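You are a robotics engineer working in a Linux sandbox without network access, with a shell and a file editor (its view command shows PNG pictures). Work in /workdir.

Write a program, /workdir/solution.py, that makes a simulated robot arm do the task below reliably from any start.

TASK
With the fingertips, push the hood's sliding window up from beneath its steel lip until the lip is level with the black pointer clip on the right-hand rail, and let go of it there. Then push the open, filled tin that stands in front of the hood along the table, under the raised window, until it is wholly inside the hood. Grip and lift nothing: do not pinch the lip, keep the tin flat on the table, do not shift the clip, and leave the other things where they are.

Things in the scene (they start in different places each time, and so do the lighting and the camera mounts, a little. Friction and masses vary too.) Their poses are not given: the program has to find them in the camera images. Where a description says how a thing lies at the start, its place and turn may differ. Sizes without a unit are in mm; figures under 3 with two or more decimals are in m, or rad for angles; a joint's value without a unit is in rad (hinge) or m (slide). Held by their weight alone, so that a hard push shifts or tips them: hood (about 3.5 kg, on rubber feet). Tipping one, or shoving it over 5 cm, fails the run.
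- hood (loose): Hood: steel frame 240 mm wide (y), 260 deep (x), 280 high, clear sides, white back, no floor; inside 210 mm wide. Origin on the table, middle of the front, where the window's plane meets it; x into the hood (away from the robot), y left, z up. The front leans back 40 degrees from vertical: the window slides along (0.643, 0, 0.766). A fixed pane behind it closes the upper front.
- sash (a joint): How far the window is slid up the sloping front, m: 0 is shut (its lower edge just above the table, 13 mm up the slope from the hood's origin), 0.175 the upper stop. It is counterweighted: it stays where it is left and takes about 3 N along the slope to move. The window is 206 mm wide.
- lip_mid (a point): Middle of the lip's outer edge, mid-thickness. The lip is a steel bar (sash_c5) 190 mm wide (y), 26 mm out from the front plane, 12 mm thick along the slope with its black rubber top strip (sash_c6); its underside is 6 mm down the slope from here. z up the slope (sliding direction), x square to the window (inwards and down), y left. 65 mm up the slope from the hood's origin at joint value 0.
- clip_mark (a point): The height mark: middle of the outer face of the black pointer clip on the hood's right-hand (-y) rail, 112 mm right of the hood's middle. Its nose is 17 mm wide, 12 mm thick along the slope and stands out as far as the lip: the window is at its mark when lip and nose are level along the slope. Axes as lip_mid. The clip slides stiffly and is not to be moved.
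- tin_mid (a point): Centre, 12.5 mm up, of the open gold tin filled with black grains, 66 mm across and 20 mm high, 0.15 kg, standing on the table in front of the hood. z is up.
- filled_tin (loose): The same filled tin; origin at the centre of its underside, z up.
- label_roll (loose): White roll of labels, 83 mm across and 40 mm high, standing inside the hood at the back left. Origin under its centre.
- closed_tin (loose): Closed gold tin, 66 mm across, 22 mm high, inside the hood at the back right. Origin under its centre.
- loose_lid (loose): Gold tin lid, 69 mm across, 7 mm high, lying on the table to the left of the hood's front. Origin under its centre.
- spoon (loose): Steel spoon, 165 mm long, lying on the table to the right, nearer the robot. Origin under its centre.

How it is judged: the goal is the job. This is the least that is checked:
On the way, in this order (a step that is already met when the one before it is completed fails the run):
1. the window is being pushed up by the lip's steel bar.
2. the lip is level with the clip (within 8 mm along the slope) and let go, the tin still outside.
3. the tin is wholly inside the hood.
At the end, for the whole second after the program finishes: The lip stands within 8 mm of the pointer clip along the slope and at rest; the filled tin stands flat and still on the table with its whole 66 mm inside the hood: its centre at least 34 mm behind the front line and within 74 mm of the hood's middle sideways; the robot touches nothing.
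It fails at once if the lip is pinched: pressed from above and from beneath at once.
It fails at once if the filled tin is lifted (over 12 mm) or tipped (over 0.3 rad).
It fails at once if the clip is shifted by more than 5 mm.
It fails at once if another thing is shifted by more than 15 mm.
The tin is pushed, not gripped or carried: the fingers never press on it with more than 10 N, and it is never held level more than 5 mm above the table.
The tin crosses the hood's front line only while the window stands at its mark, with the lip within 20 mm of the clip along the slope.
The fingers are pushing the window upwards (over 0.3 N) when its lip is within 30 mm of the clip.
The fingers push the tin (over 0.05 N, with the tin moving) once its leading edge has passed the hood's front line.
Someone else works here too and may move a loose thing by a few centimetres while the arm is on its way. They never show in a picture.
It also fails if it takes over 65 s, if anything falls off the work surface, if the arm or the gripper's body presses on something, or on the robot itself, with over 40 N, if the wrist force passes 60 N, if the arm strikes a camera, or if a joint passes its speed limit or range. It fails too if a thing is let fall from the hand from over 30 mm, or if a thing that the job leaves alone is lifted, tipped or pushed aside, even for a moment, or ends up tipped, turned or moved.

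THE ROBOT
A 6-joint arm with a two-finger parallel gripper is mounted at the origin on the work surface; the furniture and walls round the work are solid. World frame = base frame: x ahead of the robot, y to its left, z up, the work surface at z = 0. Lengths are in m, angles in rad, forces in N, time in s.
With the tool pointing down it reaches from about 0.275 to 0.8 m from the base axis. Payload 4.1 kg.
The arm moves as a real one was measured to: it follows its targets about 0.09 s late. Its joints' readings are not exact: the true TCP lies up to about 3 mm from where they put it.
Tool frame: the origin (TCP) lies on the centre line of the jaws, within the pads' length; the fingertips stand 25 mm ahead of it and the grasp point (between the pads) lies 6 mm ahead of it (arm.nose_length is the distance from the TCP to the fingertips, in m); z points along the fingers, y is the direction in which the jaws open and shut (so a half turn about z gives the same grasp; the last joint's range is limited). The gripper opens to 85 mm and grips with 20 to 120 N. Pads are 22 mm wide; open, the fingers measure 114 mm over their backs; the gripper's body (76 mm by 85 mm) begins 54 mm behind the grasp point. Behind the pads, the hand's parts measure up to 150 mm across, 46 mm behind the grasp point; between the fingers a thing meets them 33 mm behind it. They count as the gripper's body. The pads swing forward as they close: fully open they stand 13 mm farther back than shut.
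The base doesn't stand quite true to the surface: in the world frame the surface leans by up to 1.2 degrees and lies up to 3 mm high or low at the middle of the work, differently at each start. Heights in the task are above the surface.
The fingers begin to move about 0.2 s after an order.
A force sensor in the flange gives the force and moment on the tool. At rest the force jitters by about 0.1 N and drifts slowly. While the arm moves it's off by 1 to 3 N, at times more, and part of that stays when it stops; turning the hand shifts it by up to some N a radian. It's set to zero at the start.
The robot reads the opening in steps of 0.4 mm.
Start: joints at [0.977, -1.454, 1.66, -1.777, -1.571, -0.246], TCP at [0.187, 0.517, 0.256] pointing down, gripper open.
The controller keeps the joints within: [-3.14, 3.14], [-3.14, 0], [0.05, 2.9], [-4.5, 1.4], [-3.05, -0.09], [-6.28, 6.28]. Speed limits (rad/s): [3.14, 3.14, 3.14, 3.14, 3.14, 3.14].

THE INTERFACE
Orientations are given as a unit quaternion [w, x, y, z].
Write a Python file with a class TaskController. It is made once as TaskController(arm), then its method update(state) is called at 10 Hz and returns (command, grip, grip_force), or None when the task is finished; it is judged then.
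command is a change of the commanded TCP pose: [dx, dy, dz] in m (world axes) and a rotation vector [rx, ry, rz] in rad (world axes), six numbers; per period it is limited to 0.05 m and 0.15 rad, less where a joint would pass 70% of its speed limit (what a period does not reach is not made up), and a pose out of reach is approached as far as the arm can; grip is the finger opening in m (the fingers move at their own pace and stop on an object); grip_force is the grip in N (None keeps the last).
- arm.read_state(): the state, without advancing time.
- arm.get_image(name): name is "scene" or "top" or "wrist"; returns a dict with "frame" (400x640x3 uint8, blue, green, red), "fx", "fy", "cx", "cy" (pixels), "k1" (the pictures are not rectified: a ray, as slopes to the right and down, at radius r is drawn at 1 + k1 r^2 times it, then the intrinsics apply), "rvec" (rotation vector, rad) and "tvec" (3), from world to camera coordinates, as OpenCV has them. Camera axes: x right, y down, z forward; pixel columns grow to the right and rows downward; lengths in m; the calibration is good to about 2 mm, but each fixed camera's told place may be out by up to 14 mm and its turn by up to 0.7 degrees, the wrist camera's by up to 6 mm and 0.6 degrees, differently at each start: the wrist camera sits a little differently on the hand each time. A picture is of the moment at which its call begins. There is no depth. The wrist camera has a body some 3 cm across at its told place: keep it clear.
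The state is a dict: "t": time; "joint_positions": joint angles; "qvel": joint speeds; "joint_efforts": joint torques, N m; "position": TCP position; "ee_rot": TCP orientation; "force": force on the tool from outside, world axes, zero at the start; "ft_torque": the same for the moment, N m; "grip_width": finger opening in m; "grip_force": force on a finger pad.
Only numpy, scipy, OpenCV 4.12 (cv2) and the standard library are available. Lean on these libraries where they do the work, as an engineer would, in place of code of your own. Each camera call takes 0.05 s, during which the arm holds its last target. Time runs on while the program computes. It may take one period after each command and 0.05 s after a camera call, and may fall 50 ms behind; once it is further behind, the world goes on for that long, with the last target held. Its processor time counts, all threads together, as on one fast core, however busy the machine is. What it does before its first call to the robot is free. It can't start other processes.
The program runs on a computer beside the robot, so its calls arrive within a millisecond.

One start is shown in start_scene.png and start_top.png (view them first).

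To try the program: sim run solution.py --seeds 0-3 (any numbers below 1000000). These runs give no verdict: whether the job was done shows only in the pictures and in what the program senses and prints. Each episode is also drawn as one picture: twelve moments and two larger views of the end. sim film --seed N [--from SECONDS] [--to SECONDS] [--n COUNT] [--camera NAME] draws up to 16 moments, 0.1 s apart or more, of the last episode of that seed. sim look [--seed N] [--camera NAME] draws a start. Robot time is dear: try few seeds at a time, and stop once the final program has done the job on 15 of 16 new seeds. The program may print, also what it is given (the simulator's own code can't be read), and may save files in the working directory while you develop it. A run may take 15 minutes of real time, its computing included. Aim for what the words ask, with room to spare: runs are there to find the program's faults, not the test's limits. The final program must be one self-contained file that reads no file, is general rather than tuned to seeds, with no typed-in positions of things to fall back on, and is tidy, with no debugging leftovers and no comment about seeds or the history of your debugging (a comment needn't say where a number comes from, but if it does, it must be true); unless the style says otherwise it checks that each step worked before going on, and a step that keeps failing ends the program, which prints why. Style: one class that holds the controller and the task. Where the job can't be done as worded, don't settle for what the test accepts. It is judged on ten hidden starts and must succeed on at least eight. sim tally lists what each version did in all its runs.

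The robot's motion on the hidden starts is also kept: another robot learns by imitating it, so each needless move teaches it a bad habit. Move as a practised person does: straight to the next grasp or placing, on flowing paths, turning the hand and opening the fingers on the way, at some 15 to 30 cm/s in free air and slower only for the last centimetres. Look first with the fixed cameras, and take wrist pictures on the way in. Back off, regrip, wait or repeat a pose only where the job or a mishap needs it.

View /workdir/start_scene.png

View /workdir/start_top.png

```bash
cd /workdir; ls -la; sim --help; sim run --help; sim look --help; sim film --help; nproc; python3 -c "import cv2,scipy;print(cv2.__version__,scipy.__version__)"
```

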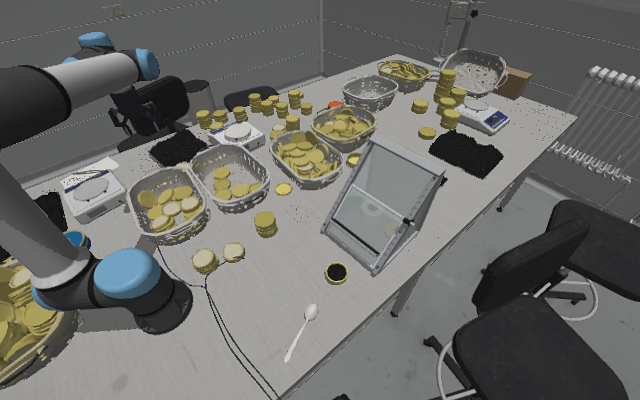

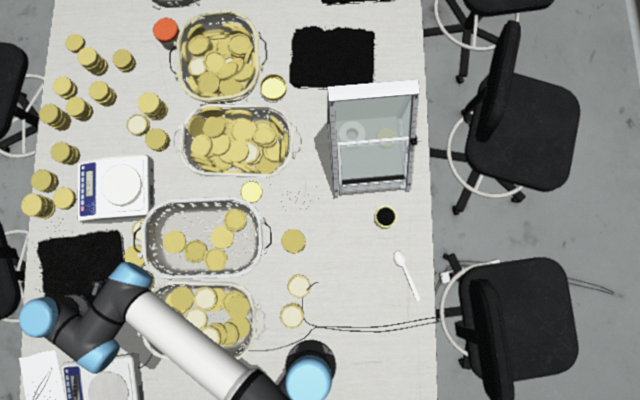

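```text
total 756
drwxr-xr-x  3 agent agent   4096 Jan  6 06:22 .
drwxr-xr-x 23 root  root    4096 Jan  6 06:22 ..
drwxr-xr-x  2 agent agent   4096 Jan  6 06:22 pics
-rw-r--r--  1 agent agent 374075 Jan  1  1970 start_scene.png
-rw-r--r--  1 agent agent 381433 Jan  1  1970 start_top.png
usage: sim [-h] {run,look,film,tally} ...

positional arguments:
  {run,look,film,tally}

options:
  -h, --help            show this help message and exit
usage: sim run [-h] [--seeds SEEDS] [--film] program

positional arguments:
  program

options:
  -h, --help     show this help message and exit
  --seeds SEEDS
  --film
usage: sim look [-h] [--seed SEED] [--camera CAMERA]

options:
  -h, --help       show this help message and exit
  --seed SEED
  --camera CAMERA
usage: sim film [-h] [--seed SEED] [--from START] [--to STOP] [--n N]
                [--camera CAMERA]

options:
  -h, --help       show this help message and exit
  --seed SEED
  --from START
  --to STOP
  --n N
  --camera CAMERA
4
4.12.0 1.16.1
```

```bash
cd /workdir; mkdir -p d; cat > probe.py <<'E'
import numpy as np, cv2, pickle, time, os
class TaskController:
    def __init__(s, arm):
        s.arm=arm
        print([a for a in dir(arm) if not a.startswith('_')], arm.nose_length)
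    def update(s, st):
        d={n:s.arm.get_image(n) for n in ('scene','top','wrist')}
        d['st']=st
        k=len([f for f in os.listdir('d') if f.startswith('p')and f.endswith('pkl')])
        pickle.dump(d,open(f'd/p{k}.pkl','wb'))
        print(st)
        for n in ('scene','top','wrist'):
            R=cv2.Rodrigues(np.array(d[n]['rvec']))[0]
            print(n,{k:v for k,v in d[n].items() if k!='frame'}, -R.T@d[n]['tvec'])
        return None
E
sim run probe.py --seeds 0-3; ls d pics
```

```text
seed 0: ran (1.45 s)
  peaks (forces smoothed over 0.04 s; joint_speed as a share of its limit): {'wrist_N': 0.02, 'joint_speed': 0.0}
  printed:
    ['IKError', 'get_image', 'nose_length', 'read_state'] 0.025
    {'t': 0.0, 'joint_positions': array([ 0.976872, -1.453512,  1.660056, -1.777284, -1.5708  , -0.246168]), 'qvel': array([ 0.00064352, -0.00067239, -0.00195961,  0.00041822, -0.00232589,
            0.00027037]), 'joint_efforts': array([-3.80173597e-02, -2.83205317e+01, -2.26385216e+01, -2.52700418e+00,
           -1.76795609e-02,  5.31161469e-03]), 'position': array([0.18744027, 0.51703231, 0.25628384]), 'ee_rot': array([ 1.17775479e-05,  8.18776312e-01,  5.74112663e-01, -2.56483807e-05]), 'force': array([0., 0., 0.]), 'ft_torque': array([-7.29587971e-05, -1.02655358e-03,  6.20972939e-04]), 'grip_force': 0.0, 'grip_width': 0.085355}
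    scene {'fx': 265.9919945971688, 'fy': 265.9919945971688, 'cx': 319.30726917452427, 'cy': 198.9056752865183, 'k1': -0.03225559409620194, 'rvec': array([ 2.28022486, -0.75261955,  0.25029599]), 'tvec': array([-0.42427323,  0.27047506,  0.78573187])} [ 0.16748147 -0.54044394  0.74189581]
    top {'fx': 459.18843679652673, 'fy': 459.18843679652673, 'cx': 321.4012129889654, 'cy': 198.74023067913498, 'k1': -0.09602451019079308, 'rvec': array([ 2.12623939, -2.13449516,  0.16786073]), 'tvec': array([-0.02860703,  0.53070907,  1.35984902])} [ 0.29799693 -0.04306934  1.42863666]
    wrist {'fx': 286.7701143173017, 'fy': 286.7701143173017, 'cx': 321.52734901682936, 'cy': 195.70645930803073, 'k1': -0.041189586511808284, 'rvec': array([-2.81586123,  0.49617058,  0.07334569]), 'tvec': array([-4.61838994e-04,  4.91314334e-01,  5.33636461e-01])} [0.21357801 0.58408712 0.37334239]
seed 1: ran (1.45 s)
  peaks (forces smoothed over 0.04 s; joint_speed as a share of its limit): {'wrist_N': 0.02, 'joint_speed': 0.0}
  printed:
    ['IKError', 'get_image', 'nose_length', 'read_state'] 0.025
    {'t': 0.0, 'joint_positions': array([ 0.976908, -1.453488,  1.660008, -1.77732 , -1.570788, -0.246084]), 'qvel': array([ 2.44066753e-05,  4.43498846e-04, -1.04845639e-03, -4.95459787e-04,
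            2.71811052e-03,  1.13205886e-03]), 'joint_efforts': array([-5.33077594e-01, -2.75879132e+01, -2.27427089e+01, -2.55618274e+00,
           -1.37472164e-02,  1.24916419e-02]), 'position': array([0.18743427, 0.51706307, 0.25629786]), 'ee_rot': array([-4.54479663e-06,  8.18790091e-01,  5.74093012e-01,  2.27619865e-07]), 'force': array([0., 0., 0.]), 'ft_torque': array([0.01189834, 0.00793177, 0.00448343]), 'grip_force': 0.0, 'grip_width': 0.085355}
    scene {'fx': 265.9919945971688, 'fy': 265.9919945971688, 'cx': 319.30726917452427, 'cy': 198.9056752865183, 'k1': -0.03225559409620194, 'rvec': array([ 2.29434345, -0.74514591,  0.27004296]), 'tvec': array([-0.44691794,  0.29153274,  0.75550322])} [ 0.19914757 -0.51062158  0.74506238]
    top {'fx': 459.18843679652673, 'fy': 459.18843679652673, 'cx': 321.4012129889654, 'cy': 198.74023067913498, 'k1': -0.09602451019079308, 'rvec': array([ 2.13631672, -2.17694437,  0.13792886]), 'tvec': array([-0.02762717,  0.48771578,  1.3675808 ])} [ 0.31084041 -0.03328652  1.41815988]
    wrist {'fx': 286.7701143173017, 'fy': 286.7701143173017, 'cx': 321.52734901682936, 'cy': 195.70645930803073, 'k1': -0.041189586511808284, 'rvec': array([-2.81586089,  0.49617042,  0.07334556]), 'tvec': array([-4.58567171e-04,  4.91314642e-01,  5.33635916e-01])} [0.21357492 0.58408852 0.37334157]
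seed 2: ran (1.45 s)
  peaks (forces smoothed over 0.04 s; joint_speed as a share of its limit): {'wrist_N': 0.02, 'joint_speed': 0.0}
  printed:
    ['IKError', 'get_image', 'nose_length', 'read_state'] 0.025
    {'t': 0.0, 'joint_positions': array([ 0.976956, -1.453488,  1.660032, -1.777296, -1.570824, -0.24606 ]), 'qvel': array([-0.00055075, -0.00055295,  0.00126316,  0.00063584,  0.00123542,
           -0.0014198 ]), 'joint_efforts': array([ 8.23298839e-02, -2.85220920e+01, -2.26128182e+01, -2.52065407e+00,
           -1.36298614e-02, -9.55079148e-03]), 'position': array([0.18740911, 0.51705558, 0.25628385]), 'ee_rot': array([ 2.08433687e-05,  8.18783202e-01,  5.74102838e-01, -1.57550544e-05]), 'force': array([0., 0., 0.]), 'ft_torque': array([-0.00018265,  0.00172857,  0.0013035 ]), 'grip_force': 0.0, 'grip_width': 0.085355}
    scene {'fx': 265.9919945971688, 'fy': 265.9919945971688, 'cx': 319.30726917452427, 'cy': 198.9056752865183, 'k1': -0.03225559409620194, 'rvec': array([ 2.29014266, -0.72599943,  0.28064025]), 'tvec': array([-0.43208083,  0.25481748,  0.77682109])} [ 0.15738225 -0.53629021  0.73668205]
    top {'fx': 459.18843679652673, 'fy': 459.18843679652673, 'cx': 321.4012129889654, 'cy': 198.74023067913498, 'k1': -0.09602451019079308, 'rvec': array([ 2.08864287, -2.15722336,  0.15809309]), 'tvec': array([-0.02358277,  0.51813378,  1.38468377])} [ 0.27556039 -0.06633646  1.45121806]
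    wrist {'fx': 286.7701143173017, 'fy': 286.7701143173017, 'cx': 321.52734901682936, 'cy': 195.70645930803073, 'k1': -0.041189586511808284, 'rvec': array([-2.81586102,  0.4961705 ,  0.07334597]), 'tvec': array([-4.53488339e-04,  4.91314566e-01,  5.33634294e-01])} [0.2135701  0.58408967 0.3733401 ]
seed 3: ran (1.45 s)
  peaks (forces smoothed over 0.04 s; joint_speed as a share of its limit): {'wrist_N': 0.02, 'joint_speed': 0.0}
  printed:
    ['IKError', 'get_image', 'nose_length', 'read_state'] 0.025
    {'t': 0.0, 'joint_positions': array([ 0.97692 , -1.453488,  1.659996, -1.777296, -1.57074 , -0.246096]), 'qvel': array([-6.85254135e-04,  7.62518618e-04,  1.74410427e-07,  7.58602748e-04,
           -7.96019758e-04, -6.24813229e-04]), 'joint_efforts': array([ 6.17412786e-01, -2.86315834e+01, -2.25996809e+01, -2.50129783e+00,
            2.20502532e-02, -1.86745045e-03]), 'position': array([0.18741706, 0.51707032, 0.25630126]), 'ee_rot': array([-2.48162307e-05,  8.18783202e-01,  5.74102837e-01, -1.39522588e-05]), 'force': array([0., 0., 0.]), 'ft_torque': array([-0.0093669 ,  0.00146711,  0.00714063]), 'grip_force': 0.0, 'grip_width': 0.085355}
    scene {'fx': 265.9919945971688, 'fy': 265.9919945971688, 'cx': 319.30726917452427, 'cy': 198.9056752865183, 'k1': -0.03225559409620194, 'rvec': array([ 2.30563404, -0.65284917,  0.31041151]), 'tvec': array([-0.43564233,  0.24887742,  0.76499989])} [ 0.15738442 -0.51680958  0.73830011]
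    top {'fx': 459.18843679652673, 'fy': 459.18843679652673, 'cx': 321.4012129889654, 'cy': 198.74023067913498, 'k1': -0.09602451019079308, 'rvec': array([ 2.11706881, -2.1437375 ,  0.17593456]), 'tvec': array([-0.04248882,  0.50634442,  1.37367343])} [ 0.26634596 -0.05442306  1.43918957]
    wrist {'fx': 286.7701143173017, 'fy': 286.7701143173017, 'cx': 321.52734901682936, 'cy': 195.70645930803073, 'k1': -0.041189586511808284, 'rvec': array([-2.81586091,  0.49617078,  0.07334582]), 'tvec': array([-4.59399737e-04,  4.91315104e-01,  5.33636268e-01])} [0.2135761  0.58408865 0.37334181]
4 run
d:
p0.pkl
p1.pkl
p2.pkl
p3.pkl

pics:
```

```bash
cd /workdir; cat > v.py <<'E'
import pickle,cv2,numpy as np
rows=[];rows2=[]
for k in range(4):
    d=pickle.load(open(f'd/p{k}.pkl','rb'))
    rows.append(cv2.resize(d['top']['frame'][60:260,290:470],None,fx=4,fy=4,interpolation=cv2.INTER_CUBIC))
    rows2.append(cv2.resize(d['scene']['frame'][110:310,290:470],None,fx=4,fy=4,interpolation=cv2.INTER_CUBIC))
cv2.imwrite('d/top.png',np.vstack([np.hstack(rows[:2]),np.hstack(rows[2:])]))
cv2.imwrite('d/scene.png',np.vstack([np.hstack(rows2[:2]),np.hstack(rows2[2:])]))
cv2.imwrite('d/w.png',d['wrist']['frame'])
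E
python3 v.py
```

View /workdir/d/top.png

View /workdir/d/scene.png

View /workdir/d/w.png

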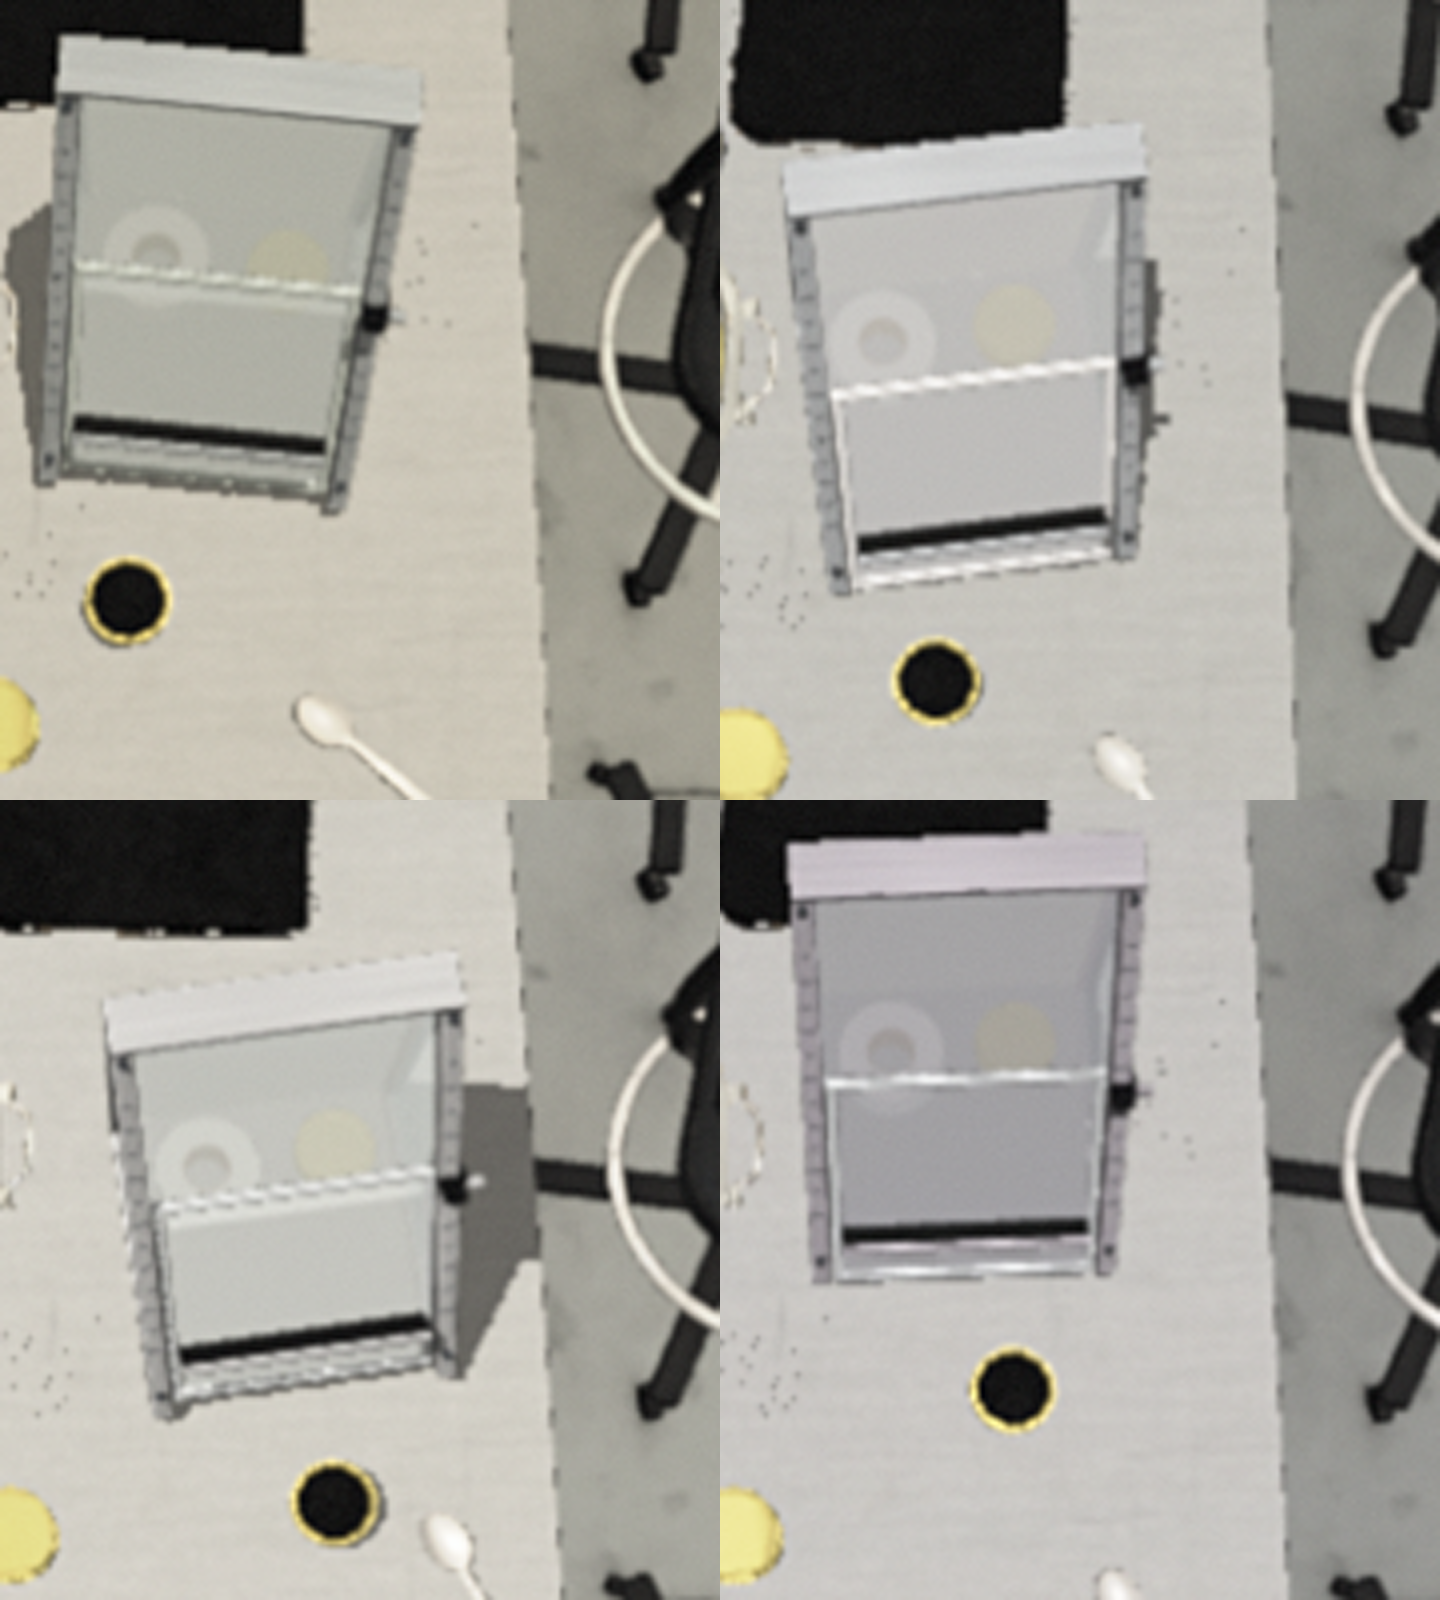

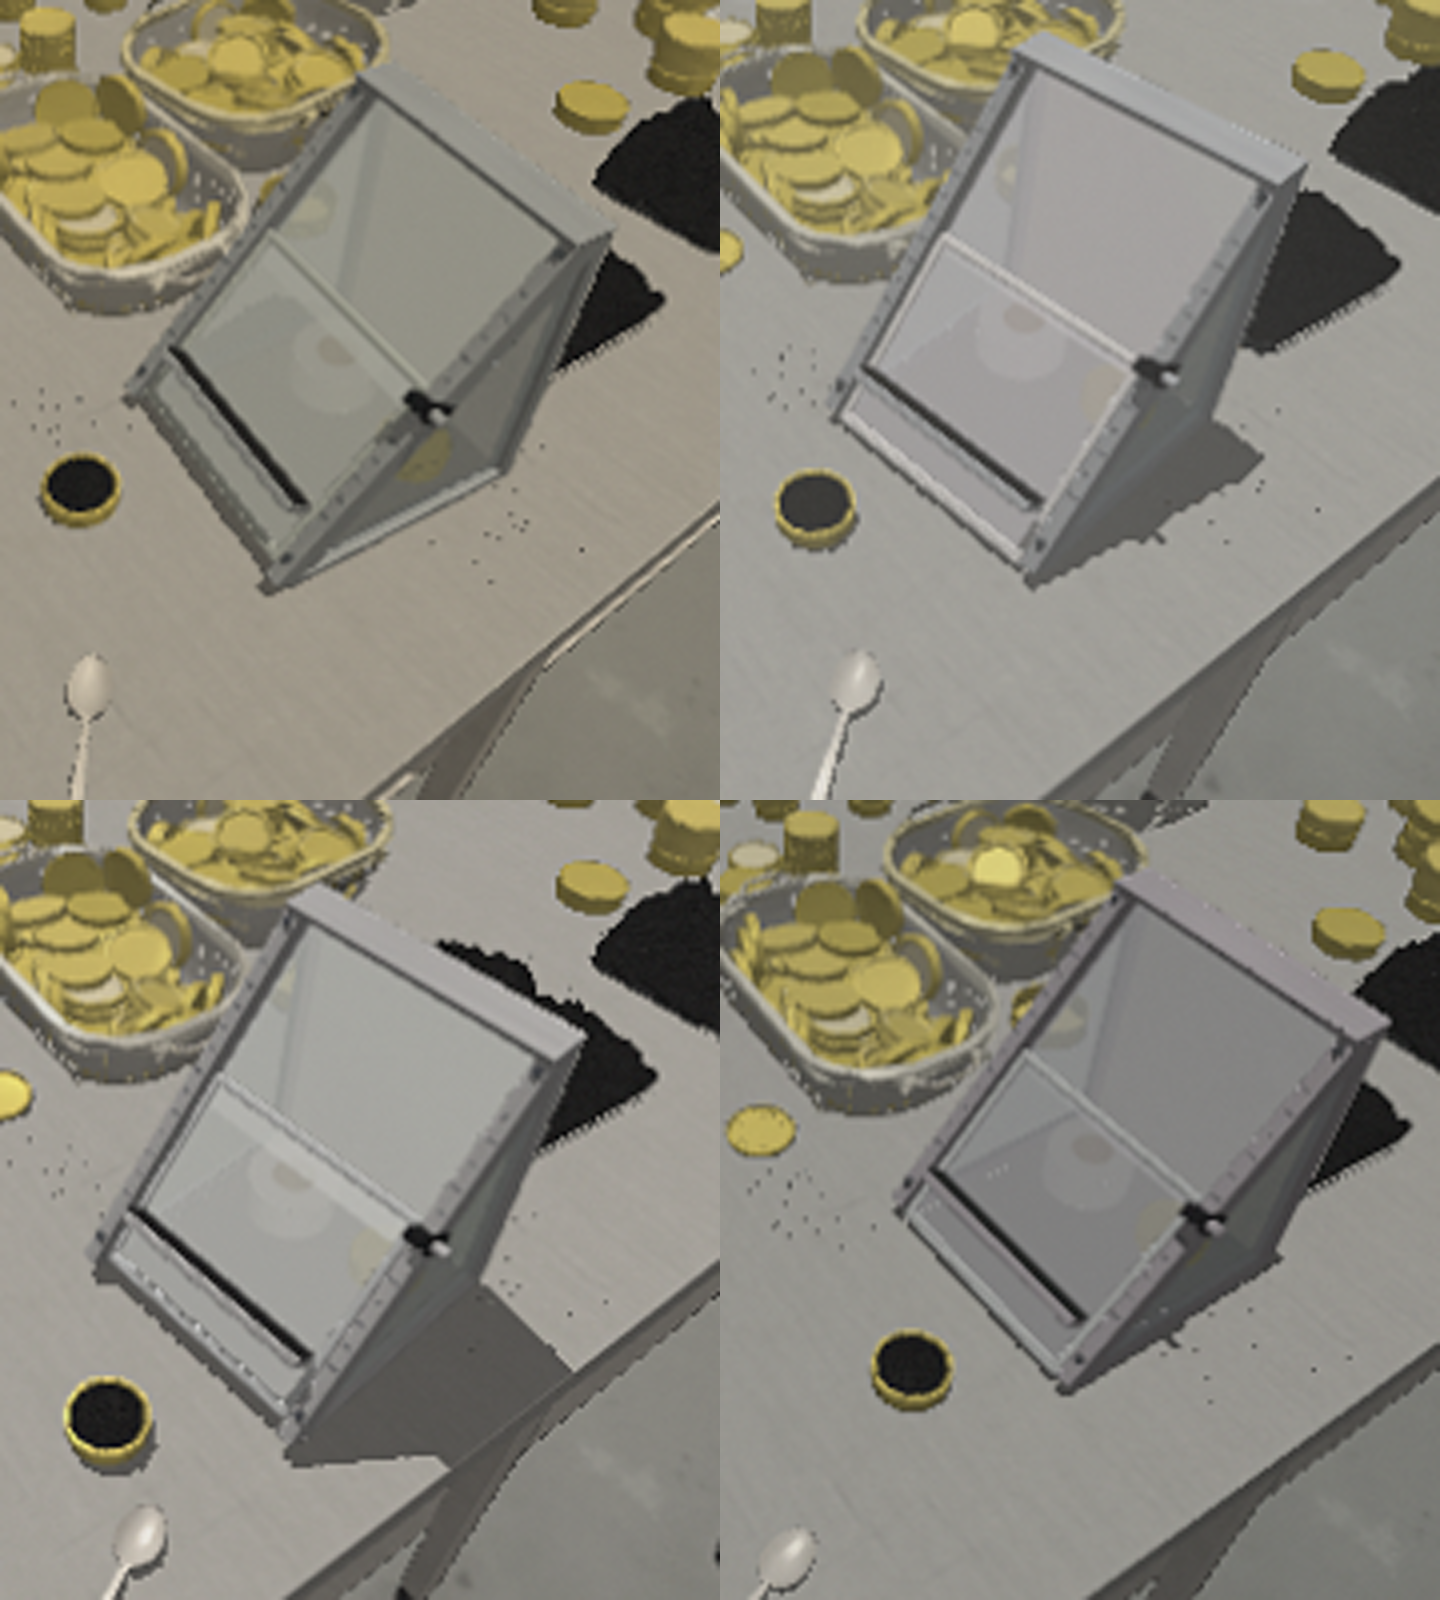

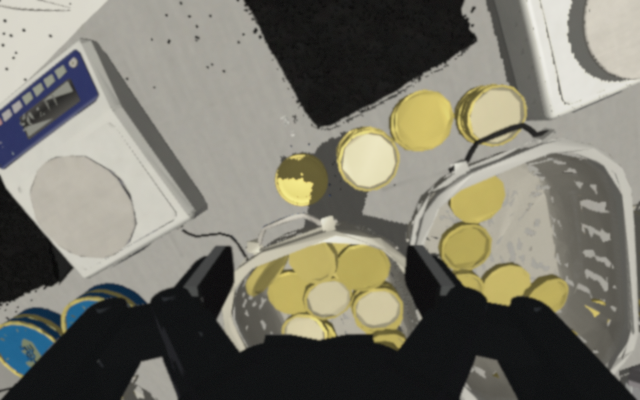

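```bash
cd /workdir; cat > kin.py <<'E'
import numpy as np, pickle, cv2
from scipy.spatial.transform import Rotation as Ro
from scipy.optimize import least_squares
np.set_printoptions(precision=4,suppress=True,linewidth=150)
def fk(q,L=0.0,all=False):
    d=[.1625,0,0,.1333,.0997,.0996+L];a=[0,-.425,-.3922,0,0,0];al=[np.pi/2,0,0,np.pi/2,-np.pi/2,0]
    T=np.diag([-1.,-1,1,1]);P=[]
    for i in range(6):
        c,s,ca,sa=np.cos(q[i]),np.sin(q[i]),np.cos(al[i]),np.sin(al[i])
        T=T@np.array([[c,-s*ca,s*sa,a[i]*c],[s,c*ca,-c*sa,a[i]*s],[0,sa,ca,d[i]],[0,0,0,1]]);P.append(T[:3,3])
    return (T,np.array(P)) if all else T
if __name__=='__main__':
    d=pickle.load(open('d/p0.pkl','rb'));st=d['st'];q0=st['joint_positions']
    T=fk(q0);R=Ro.from_quat(st['ee_rot'],scalar_first=True).as_matrix()
    print(T,R,st['position']);L=T[2,3]-st['position'][2];Rt=T[:3,:3].T@R;print(L,Rt)
    Rc=cv2.Rodrigues(d['wrist']['rvec'])[0];C=-Rc.T@d['wrist']['tvec'];print(R.T@(C-st['position']),R.T@Rc.T)
    for name,tip,a in [('lip',(.48,-.15,.035),50),('lip',(.44,-.15,.035),50),('top',(.58,-.15,.16),50),('pre',(.39,-.15,.12),50),('tin',(.33,-.12,.01),25),('tin',(.30,-.12,.01),25),('tin',(.30,-.12,.01),15),('tin',(.30,-.12,.01),35)]:
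      for yaw in(-25,0,25):
        Rg=Ro.from_euler('ZY',[yaw,-a],degrees=True).as_matrix()@np.diag([1,-1,-1]);p=np.array(tip)-.025*Rg[:,2]
        f=lambda q:np.r_[fk(q,L)[:3,3]-p,Ro.from_matrix(fk(q,L)[:3,:3]@Rt@Rg.T).as_rotvec()]
        r=least_squares(f,[-.6,-1.5,2.2,-2.5,-1.5,-.5]);print(name,a,yaw,r.x,round(r.cost,6),fk(r.x,L,True)[1][2])
E
python3 kin.py
cat > v2.py <<'E'
import pickle,cv2,numpy as np
np.set_printoptions(precision=4,suppress=True,linewidth=150)
def back(im,uv,z):
    K=np.array([[im['fx'],0,im['cx']],[0,im['fy'],im['cy']],[0,0,1]])
    n=cv2.undistortPoints(np.array(uv,float).reshape(-1,1,2),K,np.array([im['k1'],0,0,0])).reshape(-1,2)
    R=cv2.Rodrigues(im['rvec'])[0];C=-R.T@im['tvec'];r=np.c_[n,np.ones(len(n))]@R
    return C+r*((z-C[2])/r[:,2])[:,None]
for k in range(4):
  d=pickle.load(open(f'd/p{k}.pkl','rb'))
  for nm in('top','scene'):
    im=d[nm];g=im['frame'].max(2)
    n,lab,s,c=cv2.connectedComponentsWithStats((g<70).astype(np.uint8))
    for i in range(1,n):
        if 8<s[i,4]<600:
            P=back(im,np.argwhere(lab==i)[:,::-1],.06);m=P.mean(0)
            if .25<m[0]<.8 and -.35<m[1]<0:
                w,v=np.linalg.eigh(np.cov(P[:,:2].T));print(k,nm,s[i,4],m,np.sqrt(12*abs(w)),v[:,1],g[lab==i].min(),back(im,c[i],.02))
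E
python3 v2.py
```

```text
[[ 0.9401 -0.3408 -0.      0.188 ]
 [-0.3408 -0.9401  0.      0.5166]
 [-0.     -0.     -1.      0.4046]
 [ 0.      0.      0.      1.    ]] [[ 0.3408  0.9401 -0.    ]
 [ 0.9401 -0.3408  0.    ]
 [ 0.     -0.     -1.    ]] [0.1874 0.5171 0.2563]
0.14825898787250247 [[ 0.  1. -0.]
 [-1.  0. -0.]
 [-0.  0.  1.]]
[ 0.0719  0.0017 -0.117 ] [[-0.0012 -0.9594 -0.2821]
 [ 1.     -0.0008 -0.0016]
 [ 0.0013 -0.2821  0.9594]]
lip 50 -25 [-0.6745 -1.0292  2.648  -4.0481 -1.3891 -0.1548] 0.0 [ 0.1564 -0.1251  0.1349]
lip 50 0 [-0.9505 -1.1229  2.6591 -3.7128 -0.8978 -0.7327] 0.0 [ 0.1149 -0.1608  0.1536]
lip 50 25 [-1.0496 -1.2824  2.5118 -2.901  -0.7024 -1.4392] 0.0 [ 0.1256 -0.2187  0.2004]
lip 50 -25 [-0.7842 -1.0052  2.7638 -4.1715 -1.3066 -0.229 ] 0.0 [ 0.1094 -0.1091  0.136 ]
lip 50 0 [-1.0812 -1.169   2.7708 -3.6835 -0.8284 -0.8786] 0.0 [ 0.0724 -0.1359  0.1616]
lip 50 25 [-1.1561 -1.3799  2.589  -2.7541 -0.6984 -1.6045] 0.0 [ 0.0884 -0.2008  0.213 ]
top 50 -25 [-0.5005 -1.3767  2.333  -3.3987 -1.5217 -0.0413] 0.0 [ 0.2703 -0.1478  0.2591]
top 50 0 [-0.7239 -1.4127  2.3377 -3.2247 -1.0387 -0.5167] 0.0 [ 0.227  -0.2006  0.269 ]
top 50 25 [-0.8435 -1.4109  2.2022 -2.6914 -0.7468 -1.1349] 0.0 [ 0.2283 -0.2565  0.3031]
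pre 50 -25 [-0.9867 -1.7344  2.8813 -3.5109 -1.1586 -0.3757] 0.0 [ 0.0508 -0.0768  0.2243]
pre 50 0 [-1.295  -1.9732  2.8014 -2.7127 -0.742  -1.1561] 0.0 [ 0.0269 -0.095   0.2646]
pre 50 25 [-1.3135 -1.84    2.5515 -2.0733 -0.717  -1.8452] 0.0 [ 0.0468 -0.1779  0.3161]
tin 25 -25 [-0.9049 -1.6529  2.8638 -3.1759 -1.3787 -0.4301] 0.0 [ 0.0638 -0.0812  0.219 ]
tin 25 0 [-1.0825 -1.7574  2.8279 -2.8567 -1.1883 -1.0406] 0.0 [ 0.0513 -0.0965  0.236 ]
tin 25 25 [-1.1355 -1.7429  2.7146 -2.5419 -1.1345 -1.5719] 0.0 [ 0.0626 -0.1345  0.2573]
tin 25 -25 [-1.0449 -1.8203  2.9383 -3.0542 -1.3268 -0.5633] 0.0 [ 0.0335 -0.0576  0.2217]
tin 25 0 [-1.2263 -1.9433  2.8826 -2.6663 -1.1617 -1.1938] 0.0 [ 0.026  -0.0723  0.2418]
tin 25 25 [-1.2545 -1.8649  2.7615 -2.4117 -1.1378 -1.7031] 0.0 [ 0.0378 -0.1156  0.2629]
tin 15 -25 [-0.9207 -1.8157  2.789  -2.777  -1.45   -0.4703] 0.0 [ 0.0712 -0.0936  0.2506]
tin 15 0 [-1.0229 -1.8435  2.7634 -2.6294 -1.348  -1.0074] 0.0 [ 0.0642 -0.1051  0.2598]
tin 15 25 [-1.0628 -1.8148  2.6987 -2.4739 -1.3097 -1.4966] 0.0 [ 0.071  -0.1276  0.2716]
tin 35 -25 [-1.2448 -1.1626  3.1416 -3.9994 -1.1433 -0.7094] 4e-06 [ 0.0042 -0.0123  0.1926]
tin 35 0 [-1.4897 -2.1438  2.9827 -2.4663 -0.9622 -1.4719] 0.0 [ 0.0026 -0.0316  0.2279]
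tin 35 25 [-1.4438 -1.879   2.8038 -2.2856 -0.9928 -1.9427] 0.0 [ 0.0136 -0.1063  0.2543]
0 top 43 [ 0.6615 -0.2266  0.06  ] [0.0183 0.0231] [-0.6466  0.7629] 13 [[ 0.6718 -0.2323  0.02  ]]
0 top 216 [ 0.5748 -0.092   0.06  ] [0.0107 0.1869] [0.1163 0.9932] 18 [[ 0.5826 -0.0937  0.02  ]]
0 top 232 [ 0.4514 -0.0366  0.06  ] [0.0439 0.0451] [-0.0793  0.9969] 10 [[ 0.4555 -0.0367  0.02  ]]
0 scene 127 [ 0.5931 -0.1091  0.06  ] [0.0094 0.1923] [0.1129 0.9936] 23 [[ 0.6158 -0.0878  0.02  ]]
0 scene 51 [ 0.7324 -0.1878  0.06  ] [0.0304 0.0366] [-0.3317  0.9434] 15 [[ 0.7635 -0.169   0.02  ]]
0 scene 165 [ 0.4547 -0.0822  0.06  ] [0.0438 0.0444] [-0.7245  0.6893] 19 [[ 0.4696 -0.0573  0.02  ]]
1 top 47 [ 0.6718 -0.2533  0.06  ] [0.02   0.0258] [-0.9237  0.3831] 14 [[ 0.6827 -0.2595  0.02  ]]
1 top 220 [ 0.548  -0.1328  0.06  ] [0.011  0.1884] [-0.1166  0.9932] 19 [[ 0.5553 -0.1354  0.02  ]]
1 top 233 [ 0.4335 -0.0968  0.06  ] [0.0442 0.0454] [0.2253 0.9743] 12 [[ 0.4374 -0.0984  0.02  ]]
1 scene 38 [ 0.7278 -0.1838  0.06  ] [0.0255 0.0311] [-0.9303  0.3667] 43 [[ 0.7606 -0.1629  0.02  ]]
1 scene 88 [ 0.5442 -0.1343  0.06  ] [0.0062 0.1972] [-0.1112  0.9938] 55 [[ 0.5665 -0.1125  0.02  ]]
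1 scene 180 [ 0.415  -0.1195  0.06  ] [0.0448 0.046 ] [-0.7396  0.673 ] 51 [[ 0.4294 -0.0949  0.02  ]]
2 top 43 [ 0.6384 -0.3006  0.06  ] [0.0197 0.0244] [-0.9603  0.2791] 15 [[ 0.6488 -0.3074  0.02  ]]
2 top 225 [ 0.5239 -0.1766  0.06  ] [0.0113 0.1923] [-0.1084  0.9941] 13 [[ 0.531  -0.1797  0.02  ]]
2 top 226 [ 0.3971 -0.1936  0.06  ] [0.0441 0.0453] [0.6523 0.758 ] 11 [[ 0.4006 -0.1973  0.02  ]]
2 scene 139 [ 0.5086 -0.1671  0.06  ] [0.0087 0.2002] [-0.1015  0.9948] 23 [[ 0.5296 -0.1474  0.02  ]]
2 scene 44 [ 0.6712 -0.2297  0.06  ] [0.0257 0.0322] [-0.9082  0.4185] 9 [[ 0.7015 -0.2117  0.02  ]]
2 scene 234 [ 0.3688 -0.2127  0.06  ] [0.0453 0.0453] [0.5934 0.8049] 17 [[ 0.3812 -0.1937  0.02  ]]
3 top 46 [ 0.7057 -0.2657  0.06  ] [0.0187 0.025 ] [-0.8659  0.5002] 15 [[ 0.7184 -0.2718  0.02  ]]
3 top 207 [ 0.6002 -0.1414  0.06  ] [0.0108 0.1882] [-0.0282  0.9996] 17 [[ 0.6099 -0.1439  0.02  ]]
3 top 221 [ 0.4763 -0.1748  0.06  ] [0.0442 0.0448] [0.5217 0.8531] 11 [[ 0.4824 -0.1783  0.02  ]]
3 scene 116 [ 0.5957 -0.1302  0.06  ] [0.0082 0.1978] [-0.0338  0.9994] 28 [[ 0.6216 -0.1095  0.02  ]]
3 scene 9 [ 0.5401 -0.1986  0.06  ] [0.0025 0.0422] [-0.0371  0.9993] 60 [[ 0.5626 -0.1799  0.02  ]]
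3 scene 201 [ 0.4594 -0.187   0.06  ] [0.0449 0.0454] [0.2173 0.9761] 20 [[ 0.4772 -0.1677  0.02  ]]
```

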